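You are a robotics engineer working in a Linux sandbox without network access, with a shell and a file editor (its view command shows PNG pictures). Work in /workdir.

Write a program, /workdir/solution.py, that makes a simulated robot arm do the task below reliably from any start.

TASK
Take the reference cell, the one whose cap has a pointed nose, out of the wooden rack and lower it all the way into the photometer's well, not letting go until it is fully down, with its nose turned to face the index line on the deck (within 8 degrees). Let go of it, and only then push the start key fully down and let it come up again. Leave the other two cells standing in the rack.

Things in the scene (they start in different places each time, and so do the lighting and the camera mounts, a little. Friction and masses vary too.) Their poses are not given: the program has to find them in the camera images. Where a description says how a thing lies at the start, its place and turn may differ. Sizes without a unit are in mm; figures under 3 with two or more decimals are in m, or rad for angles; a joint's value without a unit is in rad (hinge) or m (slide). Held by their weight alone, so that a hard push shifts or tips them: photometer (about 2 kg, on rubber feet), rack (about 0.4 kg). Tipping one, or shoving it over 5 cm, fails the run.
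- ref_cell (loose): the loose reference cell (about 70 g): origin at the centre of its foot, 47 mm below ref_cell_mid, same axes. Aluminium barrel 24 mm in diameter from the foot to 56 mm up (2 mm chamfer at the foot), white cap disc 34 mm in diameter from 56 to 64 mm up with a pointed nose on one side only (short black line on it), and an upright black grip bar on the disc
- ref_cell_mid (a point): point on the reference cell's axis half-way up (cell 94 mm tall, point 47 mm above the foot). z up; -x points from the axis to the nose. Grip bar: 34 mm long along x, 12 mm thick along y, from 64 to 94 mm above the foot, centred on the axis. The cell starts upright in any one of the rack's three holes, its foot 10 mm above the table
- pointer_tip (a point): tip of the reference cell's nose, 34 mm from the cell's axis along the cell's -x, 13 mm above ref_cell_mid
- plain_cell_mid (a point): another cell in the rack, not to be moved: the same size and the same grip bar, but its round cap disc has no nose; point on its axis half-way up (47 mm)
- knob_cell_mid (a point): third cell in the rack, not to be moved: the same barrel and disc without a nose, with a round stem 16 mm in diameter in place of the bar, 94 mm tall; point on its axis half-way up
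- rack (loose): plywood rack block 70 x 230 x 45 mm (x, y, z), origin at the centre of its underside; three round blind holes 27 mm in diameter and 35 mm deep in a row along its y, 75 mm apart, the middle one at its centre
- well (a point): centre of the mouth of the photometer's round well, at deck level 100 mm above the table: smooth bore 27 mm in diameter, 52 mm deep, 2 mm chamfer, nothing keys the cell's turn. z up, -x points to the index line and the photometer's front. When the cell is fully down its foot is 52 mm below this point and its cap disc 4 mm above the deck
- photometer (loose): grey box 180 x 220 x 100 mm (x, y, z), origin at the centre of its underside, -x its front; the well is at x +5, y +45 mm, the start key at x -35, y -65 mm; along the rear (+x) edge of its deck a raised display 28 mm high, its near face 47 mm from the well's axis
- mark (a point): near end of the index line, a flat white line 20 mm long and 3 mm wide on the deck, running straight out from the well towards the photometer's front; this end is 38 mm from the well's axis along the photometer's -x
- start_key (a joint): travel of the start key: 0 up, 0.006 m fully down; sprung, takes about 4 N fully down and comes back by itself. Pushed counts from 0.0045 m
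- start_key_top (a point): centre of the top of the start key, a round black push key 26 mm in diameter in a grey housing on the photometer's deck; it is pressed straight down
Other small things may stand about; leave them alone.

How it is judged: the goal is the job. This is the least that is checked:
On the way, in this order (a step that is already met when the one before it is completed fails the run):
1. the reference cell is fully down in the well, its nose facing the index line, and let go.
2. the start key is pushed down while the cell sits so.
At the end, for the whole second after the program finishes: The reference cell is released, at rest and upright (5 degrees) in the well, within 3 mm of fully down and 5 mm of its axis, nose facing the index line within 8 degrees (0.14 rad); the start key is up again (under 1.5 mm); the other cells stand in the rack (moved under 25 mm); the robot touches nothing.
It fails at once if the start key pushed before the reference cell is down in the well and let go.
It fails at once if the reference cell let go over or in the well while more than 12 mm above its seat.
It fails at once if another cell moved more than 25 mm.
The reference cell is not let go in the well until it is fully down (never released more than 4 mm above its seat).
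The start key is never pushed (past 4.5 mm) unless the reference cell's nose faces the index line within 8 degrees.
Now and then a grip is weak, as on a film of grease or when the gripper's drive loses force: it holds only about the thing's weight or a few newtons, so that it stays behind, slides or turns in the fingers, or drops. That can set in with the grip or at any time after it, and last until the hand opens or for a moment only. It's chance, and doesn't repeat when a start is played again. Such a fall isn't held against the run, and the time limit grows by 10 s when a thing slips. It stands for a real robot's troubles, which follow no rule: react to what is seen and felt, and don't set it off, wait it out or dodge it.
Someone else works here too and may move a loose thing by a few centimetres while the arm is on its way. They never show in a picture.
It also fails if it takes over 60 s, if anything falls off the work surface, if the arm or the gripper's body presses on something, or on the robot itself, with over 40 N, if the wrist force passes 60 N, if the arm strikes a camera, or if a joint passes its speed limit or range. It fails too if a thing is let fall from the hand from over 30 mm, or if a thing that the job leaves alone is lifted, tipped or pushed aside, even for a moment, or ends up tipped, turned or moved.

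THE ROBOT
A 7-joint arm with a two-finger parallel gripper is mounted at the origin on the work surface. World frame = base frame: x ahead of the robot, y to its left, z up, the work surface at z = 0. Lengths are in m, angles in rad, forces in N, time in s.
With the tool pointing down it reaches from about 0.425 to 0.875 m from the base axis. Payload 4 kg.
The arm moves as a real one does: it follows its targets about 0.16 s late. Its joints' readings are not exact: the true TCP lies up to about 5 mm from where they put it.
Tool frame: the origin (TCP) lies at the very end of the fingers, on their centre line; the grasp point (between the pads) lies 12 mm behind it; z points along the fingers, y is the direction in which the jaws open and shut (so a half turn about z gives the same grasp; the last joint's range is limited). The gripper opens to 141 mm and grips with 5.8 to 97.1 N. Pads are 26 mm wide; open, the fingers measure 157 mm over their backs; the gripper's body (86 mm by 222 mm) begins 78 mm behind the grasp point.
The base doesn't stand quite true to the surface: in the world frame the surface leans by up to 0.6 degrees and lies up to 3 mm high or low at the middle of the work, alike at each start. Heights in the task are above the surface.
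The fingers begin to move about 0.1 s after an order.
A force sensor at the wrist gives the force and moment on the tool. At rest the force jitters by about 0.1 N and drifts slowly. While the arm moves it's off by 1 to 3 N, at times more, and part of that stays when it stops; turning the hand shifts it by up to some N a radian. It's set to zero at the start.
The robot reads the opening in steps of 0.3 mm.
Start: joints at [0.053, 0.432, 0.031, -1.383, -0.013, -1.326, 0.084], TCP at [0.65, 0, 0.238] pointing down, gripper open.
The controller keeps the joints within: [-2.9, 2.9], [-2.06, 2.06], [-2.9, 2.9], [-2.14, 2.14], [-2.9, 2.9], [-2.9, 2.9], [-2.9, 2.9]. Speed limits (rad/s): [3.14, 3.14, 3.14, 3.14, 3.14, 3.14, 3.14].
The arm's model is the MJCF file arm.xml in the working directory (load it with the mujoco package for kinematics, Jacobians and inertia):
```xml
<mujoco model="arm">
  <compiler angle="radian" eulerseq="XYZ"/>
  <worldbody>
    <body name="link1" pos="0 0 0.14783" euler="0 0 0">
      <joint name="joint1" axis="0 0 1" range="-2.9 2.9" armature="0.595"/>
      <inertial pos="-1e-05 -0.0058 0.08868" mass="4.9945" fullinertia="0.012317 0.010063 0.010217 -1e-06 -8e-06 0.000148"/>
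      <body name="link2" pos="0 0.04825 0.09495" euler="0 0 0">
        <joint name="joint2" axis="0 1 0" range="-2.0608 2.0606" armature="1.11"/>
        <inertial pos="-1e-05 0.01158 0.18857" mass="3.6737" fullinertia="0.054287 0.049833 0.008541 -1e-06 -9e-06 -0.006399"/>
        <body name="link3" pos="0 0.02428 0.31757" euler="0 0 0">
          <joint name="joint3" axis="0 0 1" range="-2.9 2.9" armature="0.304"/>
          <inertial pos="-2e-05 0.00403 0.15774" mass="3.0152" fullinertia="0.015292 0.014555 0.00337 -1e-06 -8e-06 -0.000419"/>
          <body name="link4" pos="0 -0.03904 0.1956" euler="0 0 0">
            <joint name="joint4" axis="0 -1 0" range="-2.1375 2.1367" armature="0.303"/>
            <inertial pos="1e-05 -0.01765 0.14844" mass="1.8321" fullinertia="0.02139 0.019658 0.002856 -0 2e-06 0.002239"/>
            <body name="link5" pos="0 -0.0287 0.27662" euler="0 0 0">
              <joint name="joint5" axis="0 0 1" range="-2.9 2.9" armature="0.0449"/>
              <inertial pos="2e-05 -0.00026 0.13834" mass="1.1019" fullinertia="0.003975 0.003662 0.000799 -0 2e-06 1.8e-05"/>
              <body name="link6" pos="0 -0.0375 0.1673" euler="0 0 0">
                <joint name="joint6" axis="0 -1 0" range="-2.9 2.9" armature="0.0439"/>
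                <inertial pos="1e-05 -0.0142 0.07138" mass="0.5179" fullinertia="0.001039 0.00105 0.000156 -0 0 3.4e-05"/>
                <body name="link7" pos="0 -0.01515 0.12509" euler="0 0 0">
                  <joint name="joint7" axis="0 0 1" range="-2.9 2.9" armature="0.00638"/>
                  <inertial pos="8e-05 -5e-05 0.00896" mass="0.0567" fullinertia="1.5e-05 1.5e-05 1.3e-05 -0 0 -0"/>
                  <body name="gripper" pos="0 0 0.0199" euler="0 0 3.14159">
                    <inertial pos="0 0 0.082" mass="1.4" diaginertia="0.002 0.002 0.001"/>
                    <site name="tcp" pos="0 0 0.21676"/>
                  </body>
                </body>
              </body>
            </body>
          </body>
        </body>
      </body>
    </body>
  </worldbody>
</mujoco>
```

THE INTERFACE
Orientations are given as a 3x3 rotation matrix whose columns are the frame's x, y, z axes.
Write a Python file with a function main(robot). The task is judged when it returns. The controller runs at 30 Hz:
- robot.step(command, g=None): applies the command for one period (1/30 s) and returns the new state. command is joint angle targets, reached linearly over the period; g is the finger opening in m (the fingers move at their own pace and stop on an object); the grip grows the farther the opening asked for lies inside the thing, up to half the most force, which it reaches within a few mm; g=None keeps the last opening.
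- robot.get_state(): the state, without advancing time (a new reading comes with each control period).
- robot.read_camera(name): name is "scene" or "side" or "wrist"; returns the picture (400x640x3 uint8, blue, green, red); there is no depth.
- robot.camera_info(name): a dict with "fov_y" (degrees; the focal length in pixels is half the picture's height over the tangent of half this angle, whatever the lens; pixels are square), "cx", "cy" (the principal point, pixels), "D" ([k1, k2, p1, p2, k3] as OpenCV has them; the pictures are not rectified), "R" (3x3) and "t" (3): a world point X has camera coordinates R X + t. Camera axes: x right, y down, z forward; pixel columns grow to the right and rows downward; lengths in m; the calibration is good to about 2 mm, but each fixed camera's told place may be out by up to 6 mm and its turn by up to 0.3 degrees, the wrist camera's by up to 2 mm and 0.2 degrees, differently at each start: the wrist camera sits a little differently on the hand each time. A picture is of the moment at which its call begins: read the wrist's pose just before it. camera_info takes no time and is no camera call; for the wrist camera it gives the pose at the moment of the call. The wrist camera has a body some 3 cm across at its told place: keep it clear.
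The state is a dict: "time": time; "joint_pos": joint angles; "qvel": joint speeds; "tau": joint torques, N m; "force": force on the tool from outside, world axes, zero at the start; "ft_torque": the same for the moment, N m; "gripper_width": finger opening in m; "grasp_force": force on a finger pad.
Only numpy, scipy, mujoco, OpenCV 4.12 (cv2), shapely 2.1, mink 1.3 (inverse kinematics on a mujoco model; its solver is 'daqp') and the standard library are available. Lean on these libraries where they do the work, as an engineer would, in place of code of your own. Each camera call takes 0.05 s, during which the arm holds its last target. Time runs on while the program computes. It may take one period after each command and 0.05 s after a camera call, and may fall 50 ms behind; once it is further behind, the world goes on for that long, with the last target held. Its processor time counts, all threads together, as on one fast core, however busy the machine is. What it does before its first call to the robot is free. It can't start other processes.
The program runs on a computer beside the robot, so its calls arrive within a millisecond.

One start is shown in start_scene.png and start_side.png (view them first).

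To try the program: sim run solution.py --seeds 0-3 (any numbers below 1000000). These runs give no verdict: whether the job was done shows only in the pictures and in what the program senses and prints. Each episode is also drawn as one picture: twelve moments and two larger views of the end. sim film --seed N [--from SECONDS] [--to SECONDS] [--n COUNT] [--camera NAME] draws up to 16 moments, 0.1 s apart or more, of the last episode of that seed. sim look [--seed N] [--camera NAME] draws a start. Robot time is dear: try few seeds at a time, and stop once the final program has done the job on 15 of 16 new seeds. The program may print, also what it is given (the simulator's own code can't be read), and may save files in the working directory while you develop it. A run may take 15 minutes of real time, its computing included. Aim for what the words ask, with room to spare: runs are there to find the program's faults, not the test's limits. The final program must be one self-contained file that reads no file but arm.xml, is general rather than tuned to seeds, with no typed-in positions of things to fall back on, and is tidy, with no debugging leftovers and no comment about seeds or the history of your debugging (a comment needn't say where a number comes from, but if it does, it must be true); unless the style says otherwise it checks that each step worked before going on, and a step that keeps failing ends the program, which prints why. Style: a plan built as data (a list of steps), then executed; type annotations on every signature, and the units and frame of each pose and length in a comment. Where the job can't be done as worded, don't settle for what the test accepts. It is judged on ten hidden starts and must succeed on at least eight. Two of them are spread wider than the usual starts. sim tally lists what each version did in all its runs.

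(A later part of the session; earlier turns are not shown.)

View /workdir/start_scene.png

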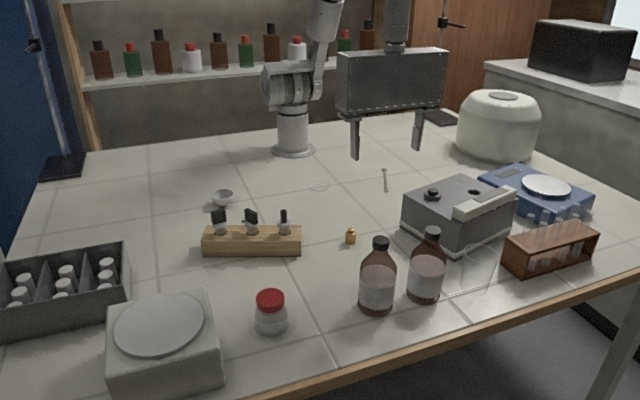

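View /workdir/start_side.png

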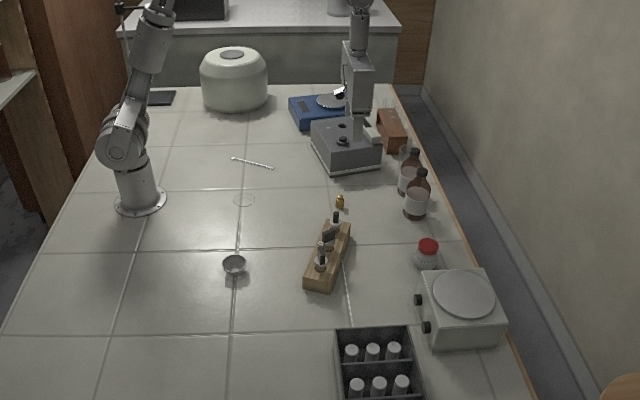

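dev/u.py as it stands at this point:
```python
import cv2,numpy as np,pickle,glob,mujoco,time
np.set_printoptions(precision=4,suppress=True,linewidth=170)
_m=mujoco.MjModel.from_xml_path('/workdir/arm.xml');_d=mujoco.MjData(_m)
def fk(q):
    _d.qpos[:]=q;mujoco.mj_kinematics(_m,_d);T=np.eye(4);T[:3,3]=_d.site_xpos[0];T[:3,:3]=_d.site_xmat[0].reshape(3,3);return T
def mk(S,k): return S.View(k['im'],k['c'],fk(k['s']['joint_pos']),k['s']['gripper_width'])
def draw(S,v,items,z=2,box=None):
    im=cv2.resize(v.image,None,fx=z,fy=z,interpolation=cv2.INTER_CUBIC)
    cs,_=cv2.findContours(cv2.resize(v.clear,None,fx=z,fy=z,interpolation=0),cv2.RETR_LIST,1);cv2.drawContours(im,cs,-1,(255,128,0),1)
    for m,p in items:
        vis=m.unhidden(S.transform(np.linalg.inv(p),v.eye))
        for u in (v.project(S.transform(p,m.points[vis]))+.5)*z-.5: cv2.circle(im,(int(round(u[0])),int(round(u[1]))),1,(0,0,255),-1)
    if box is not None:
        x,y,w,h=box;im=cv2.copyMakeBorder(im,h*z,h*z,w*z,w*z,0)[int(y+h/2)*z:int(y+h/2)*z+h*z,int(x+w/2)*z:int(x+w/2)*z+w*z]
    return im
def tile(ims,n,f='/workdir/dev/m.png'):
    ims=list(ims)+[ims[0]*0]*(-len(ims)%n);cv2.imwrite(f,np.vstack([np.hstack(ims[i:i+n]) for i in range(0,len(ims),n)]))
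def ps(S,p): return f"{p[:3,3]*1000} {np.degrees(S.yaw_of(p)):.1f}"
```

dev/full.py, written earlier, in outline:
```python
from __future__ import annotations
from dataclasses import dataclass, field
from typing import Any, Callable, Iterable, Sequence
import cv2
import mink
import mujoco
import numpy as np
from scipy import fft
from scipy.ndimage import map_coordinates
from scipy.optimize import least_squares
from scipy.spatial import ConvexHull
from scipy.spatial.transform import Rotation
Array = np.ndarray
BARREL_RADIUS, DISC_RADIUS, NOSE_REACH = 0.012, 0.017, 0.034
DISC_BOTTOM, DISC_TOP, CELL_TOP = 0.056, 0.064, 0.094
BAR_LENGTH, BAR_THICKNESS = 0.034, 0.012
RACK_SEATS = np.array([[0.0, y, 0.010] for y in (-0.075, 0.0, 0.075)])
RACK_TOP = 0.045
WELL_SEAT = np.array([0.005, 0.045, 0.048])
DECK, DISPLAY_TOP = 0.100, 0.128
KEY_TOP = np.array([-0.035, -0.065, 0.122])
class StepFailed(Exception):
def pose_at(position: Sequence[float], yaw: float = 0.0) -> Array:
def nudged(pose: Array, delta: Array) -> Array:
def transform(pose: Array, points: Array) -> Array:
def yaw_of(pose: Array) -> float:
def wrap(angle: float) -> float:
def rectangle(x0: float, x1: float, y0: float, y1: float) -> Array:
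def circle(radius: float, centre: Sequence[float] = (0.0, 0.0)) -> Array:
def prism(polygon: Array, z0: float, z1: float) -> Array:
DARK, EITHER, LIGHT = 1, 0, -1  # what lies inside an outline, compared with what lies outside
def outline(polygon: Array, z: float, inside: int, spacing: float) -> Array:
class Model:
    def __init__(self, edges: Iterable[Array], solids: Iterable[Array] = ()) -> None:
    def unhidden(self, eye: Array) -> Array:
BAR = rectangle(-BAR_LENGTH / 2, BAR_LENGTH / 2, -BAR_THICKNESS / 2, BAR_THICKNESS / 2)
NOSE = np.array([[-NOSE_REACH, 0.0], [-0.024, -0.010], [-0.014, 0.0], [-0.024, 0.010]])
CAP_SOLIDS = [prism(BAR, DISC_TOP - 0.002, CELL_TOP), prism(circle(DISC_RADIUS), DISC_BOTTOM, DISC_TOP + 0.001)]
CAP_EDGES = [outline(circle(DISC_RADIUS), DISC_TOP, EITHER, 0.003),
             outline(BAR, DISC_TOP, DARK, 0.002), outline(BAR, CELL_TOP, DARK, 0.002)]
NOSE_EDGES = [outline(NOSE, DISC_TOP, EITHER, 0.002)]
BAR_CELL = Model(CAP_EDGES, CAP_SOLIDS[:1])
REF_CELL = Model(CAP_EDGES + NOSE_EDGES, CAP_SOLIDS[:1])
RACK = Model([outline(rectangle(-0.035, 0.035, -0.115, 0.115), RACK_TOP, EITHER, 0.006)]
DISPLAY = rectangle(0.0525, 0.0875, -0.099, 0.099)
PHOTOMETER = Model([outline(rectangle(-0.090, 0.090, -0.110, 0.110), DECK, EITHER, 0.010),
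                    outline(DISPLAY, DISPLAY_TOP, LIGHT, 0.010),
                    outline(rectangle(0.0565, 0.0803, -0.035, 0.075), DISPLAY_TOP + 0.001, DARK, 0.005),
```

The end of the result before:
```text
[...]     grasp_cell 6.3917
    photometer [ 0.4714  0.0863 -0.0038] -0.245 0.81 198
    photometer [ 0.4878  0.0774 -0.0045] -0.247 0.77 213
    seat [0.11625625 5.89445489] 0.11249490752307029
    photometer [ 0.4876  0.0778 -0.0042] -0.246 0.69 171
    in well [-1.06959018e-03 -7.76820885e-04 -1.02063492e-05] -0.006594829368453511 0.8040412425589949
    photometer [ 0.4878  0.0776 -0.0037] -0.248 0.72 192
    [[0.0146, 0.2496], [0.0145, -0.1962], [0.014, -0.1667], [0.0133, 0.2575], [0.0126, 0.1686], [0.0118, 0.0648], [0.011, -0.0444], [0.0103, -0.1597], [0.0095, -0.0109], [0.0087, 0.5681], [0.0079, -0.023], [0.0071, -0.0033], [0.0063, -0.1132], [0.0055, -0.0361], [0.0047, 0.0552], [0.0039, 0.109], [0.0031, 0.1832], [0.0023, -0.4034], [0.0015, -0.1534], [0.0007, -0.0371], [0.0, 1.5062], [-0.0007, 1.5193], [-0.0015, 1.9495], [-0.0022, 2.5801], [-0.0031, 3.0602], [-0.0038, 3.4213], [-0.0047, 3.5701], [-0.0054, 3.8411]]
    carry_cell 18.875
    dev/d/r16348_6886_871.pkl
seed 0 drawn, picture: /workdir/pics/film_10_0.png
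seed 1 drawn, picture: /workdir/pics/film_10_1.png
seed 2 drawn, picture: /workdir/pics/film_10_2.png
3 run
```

```bash
cd /workdir/dev; cat > v.py <<'E'
from u import *
import full as S,sys
ims=[]
for f in sys.argv[1:]:
    pics,log=pickle.load(open(f,'rb'))
    for i in (-7,-6,-5,-4,-3,-2): 
        v=mk(S,pics[i]);ims.append(draw(S,v,[],3,(345,225,210,170) if i!=-2 else (345,130,210,170)))
tile(ims,3)
E
python v.py d/r16348_6884_525.pkl d/r16347_6885_155.pkl
```

View /workdir/dev/m.png

View /workdir/pics/film_10_2.png

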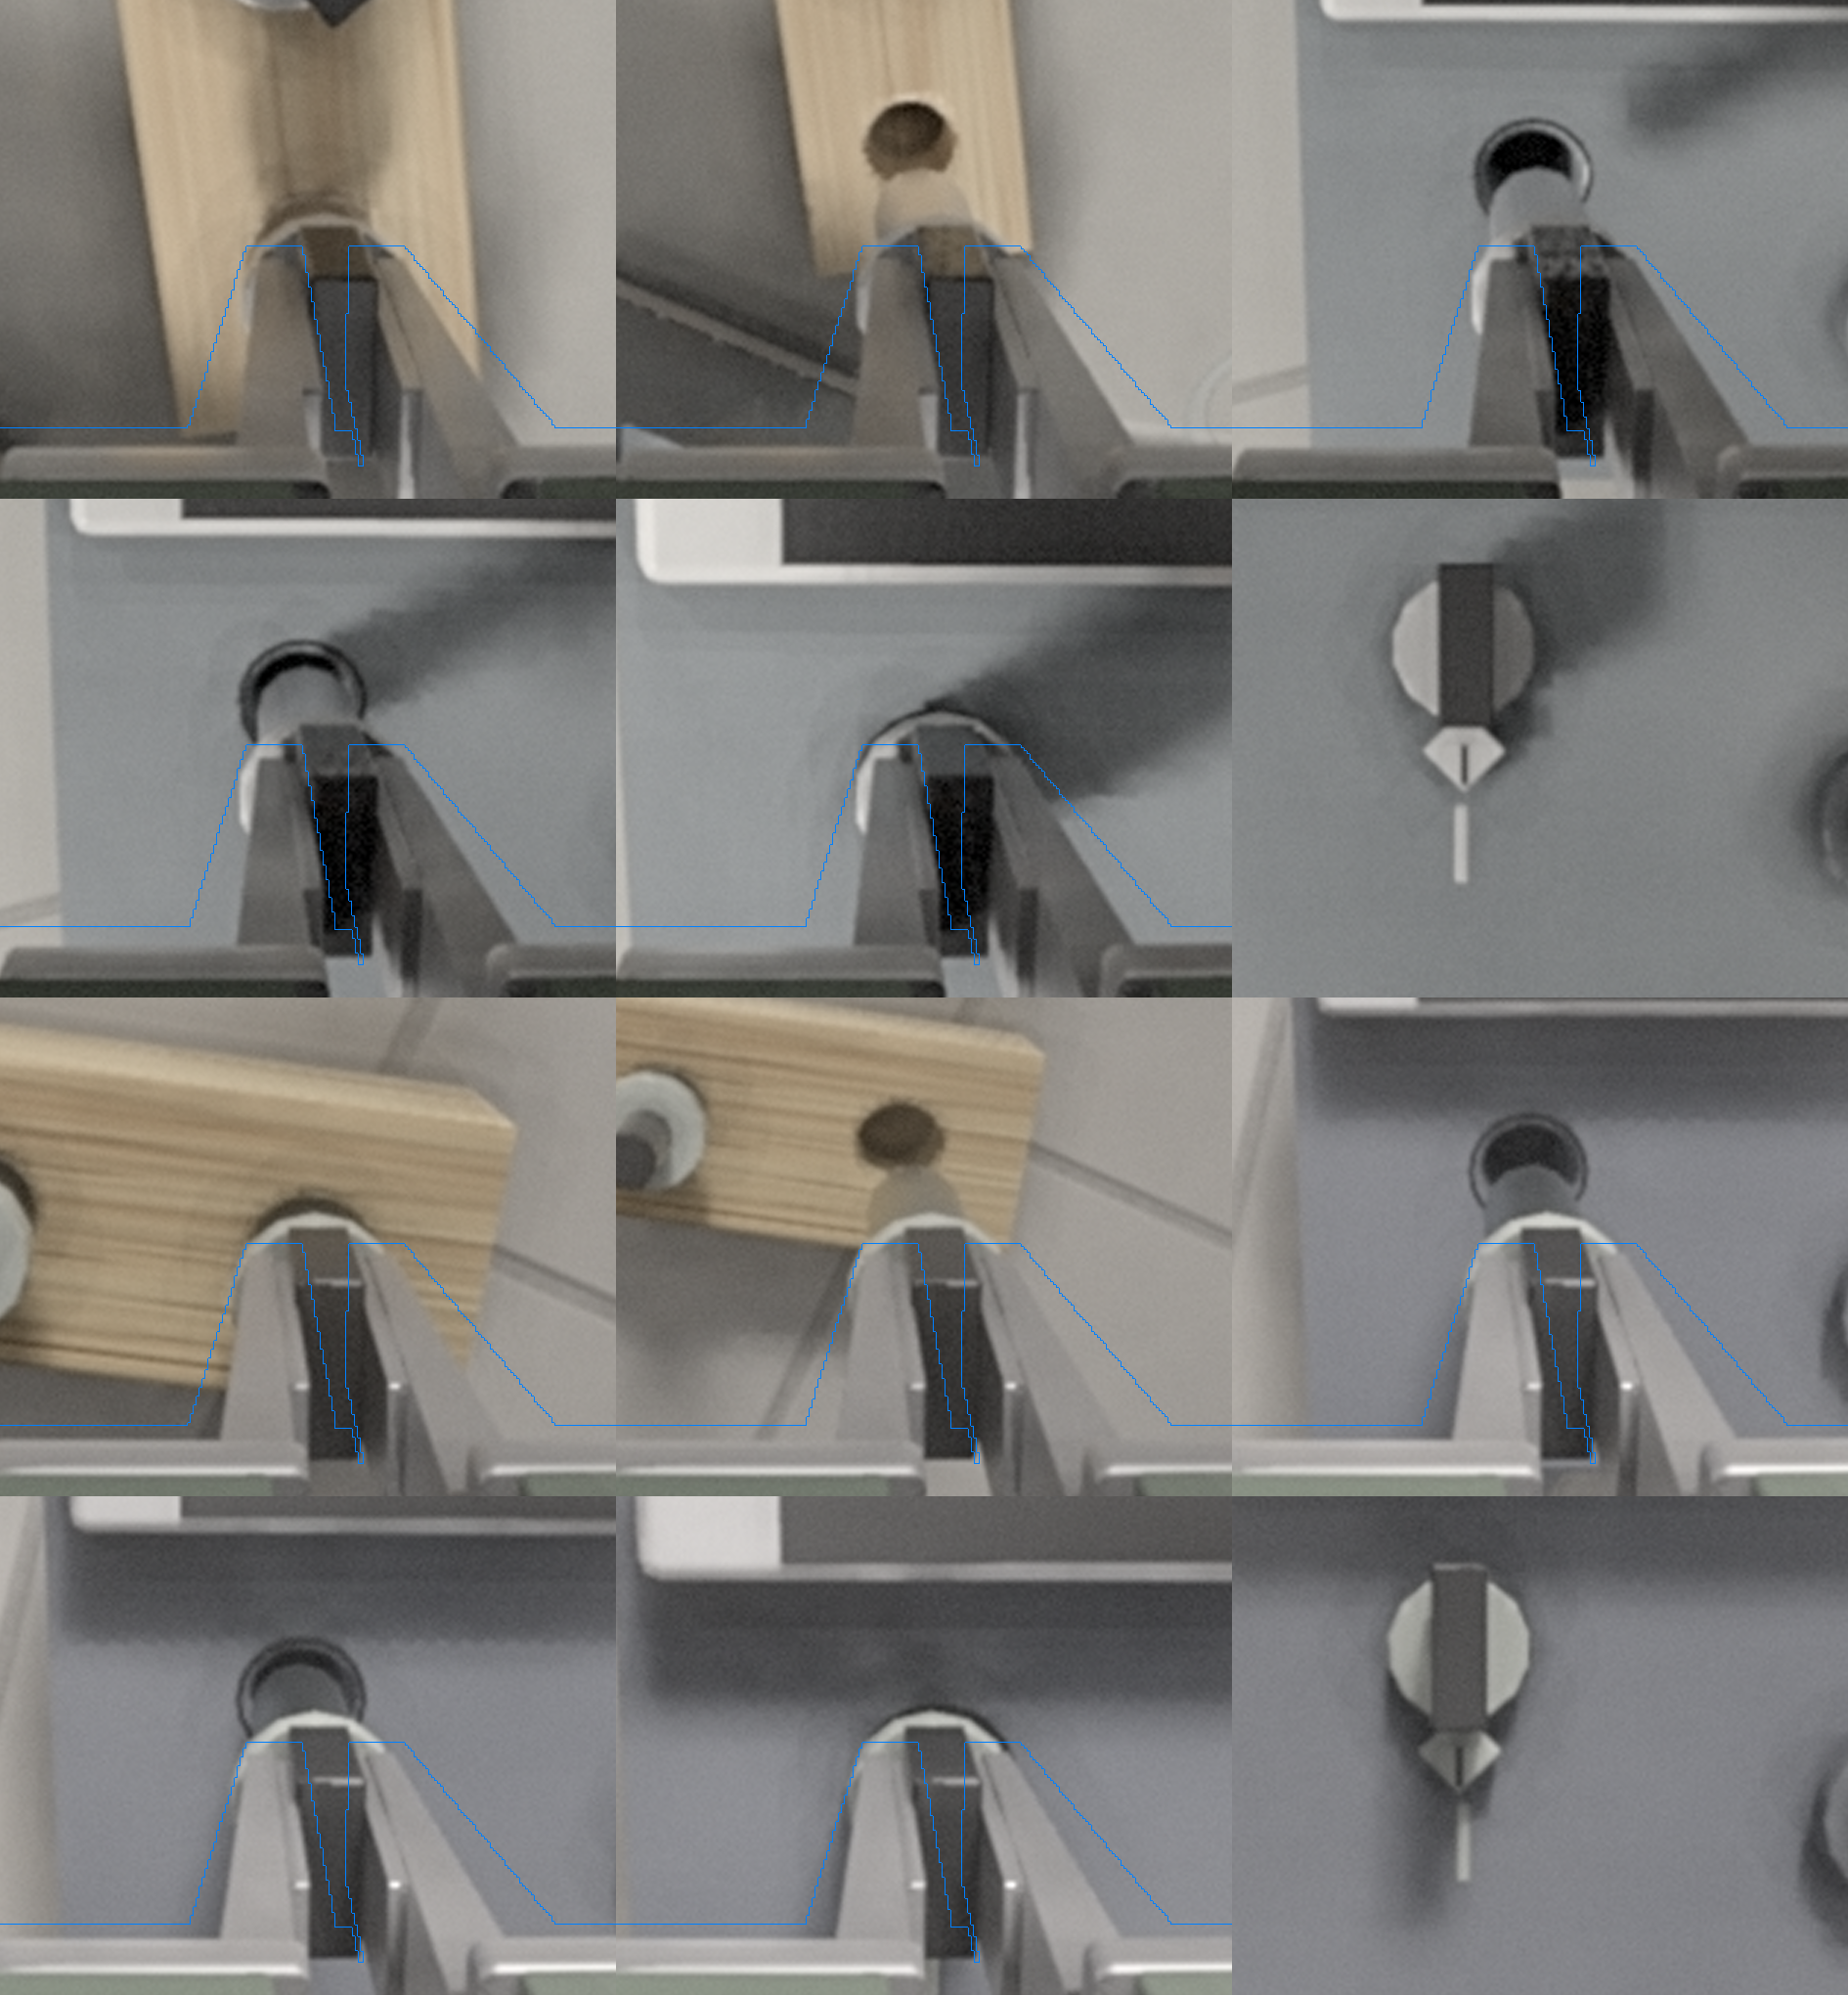

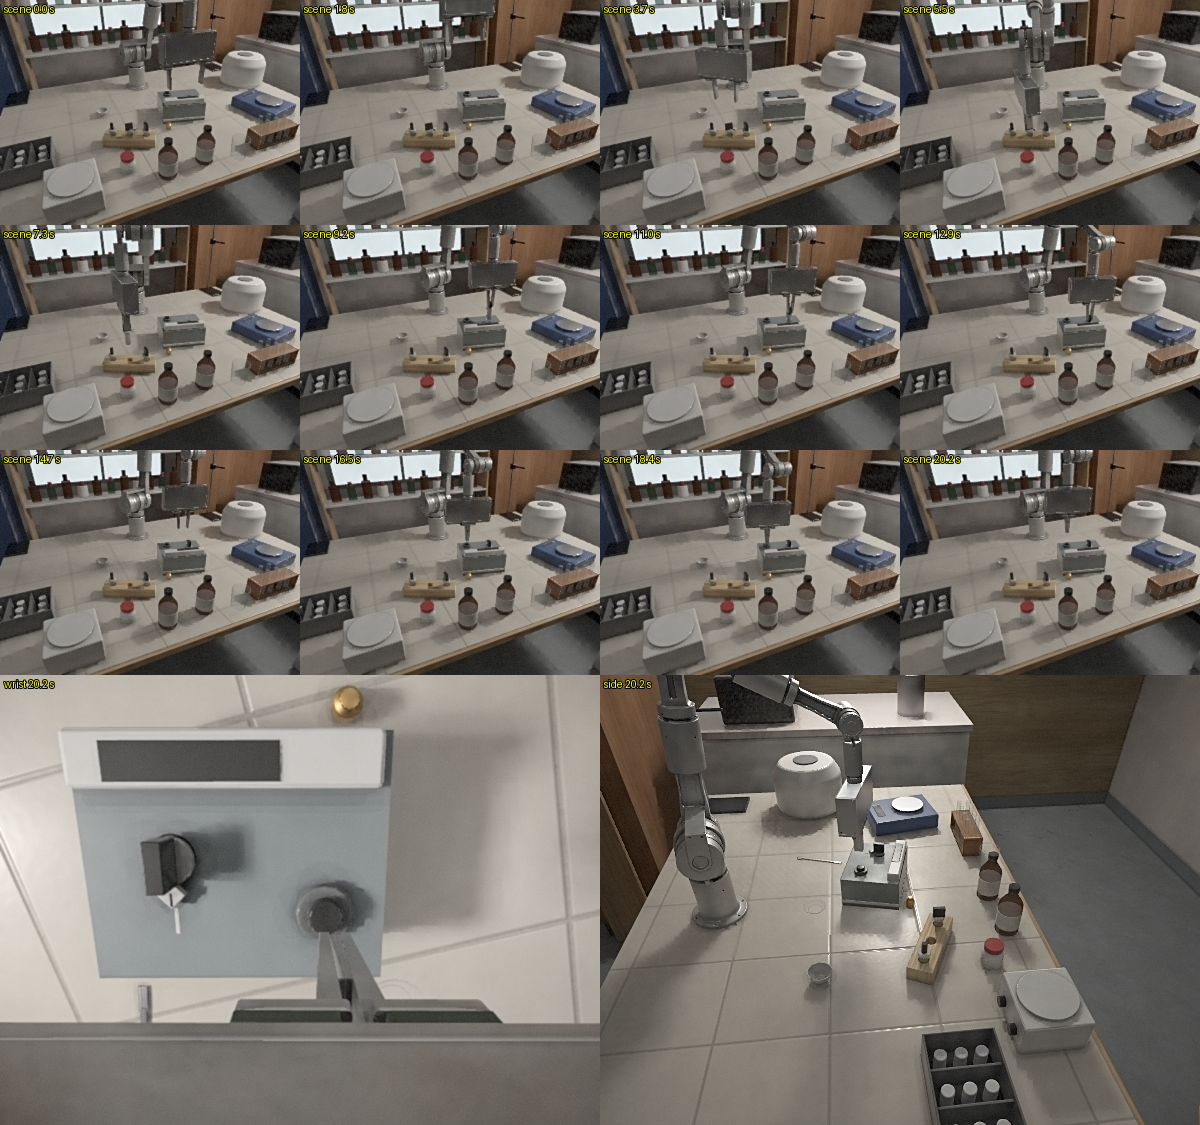

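```bash
cd /workdir/dev; cat > t2.py <<'E'
from u import *
import full as S,sys
def seg(a,b,sh,n):
    a,b=np.array(a),np.array(b);t=(b-a)/np.linalg.norm(b-a);return np.array([[*(a+(b-a)*(i+.5)/n),*t,sh] for i in range(n)])
def arc(r,z,sh,lim):
    o=S.outline(S.circle(r),z,sh,.0012);return o[o[:,0]>r*np.cos(lim)]
L,T=.017,.006
e=[seg((L,-.005,.064),(L,.005,.064),1,10),seg((L,-.005,.094),(L,.005,.094),0,10),seg((-L,.005,.094),(-L,-.005,.094),0,10),
 seg((-L,-T,.094),(L,-T,.094),1,10),seg((L,T,.094),(-L,T,.094),1,10),seg((L,T,.064),(L,T,.094),-1,6),seg((L,-T,.064),(L,-T,.094),1,6),arc(.017,.056,0,.8),arc(.012,.002,0,1.2)]
H=S.Model(e);ims=[]
for f in sys.argv[1:]:
    pics,log=pickle.load(open(f,'rb'))
    for i in (-7,-6,-5,-4):
        v=mk(S,pics[i]);v.clear[:]=1;g=v.tool@np.linalg.inv(S.tool_down((0,0,.069),0))
        x=S.refine(v,H,g,(.0015,.002,.004,0,.02,0),(5,3,2,2));d=np.linalg.inv(g)@x.pose
        print(d[:3,3]*1000,np.degrees(d[0,2]).round(1),round(x.support,2))
        ims.append(draw(S,v,[(H,x.pose)],4,(345,250,110,130)))
tile(ims,4)
E
python t2.py d/r16348_6884_525.pkl d/r16347_6885_155.pkl d/r16348_6886_871.pkl
```

View /workdir/dev/m.png

```text
[-0.1537 -0.9358 -0.5867] 0.1 0.42
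[-0.9978 -1.1053 -3.3299] 0.6 0.48
[-0.5329 -0.8545 -2.7277] 0.1 0.52
[-0.586  -0.6906 -2.2855] 0.4 0.59
[-1.475  1.142 -1.269] 0.6 0.53
[-0.8911  0.8283 -5.1744] -1.1 0.64
[-1.023   0.7956 -4.8514] -0.9 0.68
[-0.9607  0.7886 -4.2168] -0.9 0.73
[-2.6477 -1.103  -6.5115] -0.4 0.41
[-2.9232 -0.8665 -4.9954] 0.7 0.43
[-3.0257 -0.8059 -5.8451] 0.2 0.55
[-3.3639 -0.6772 -5.8098] 0.4 0.56
```

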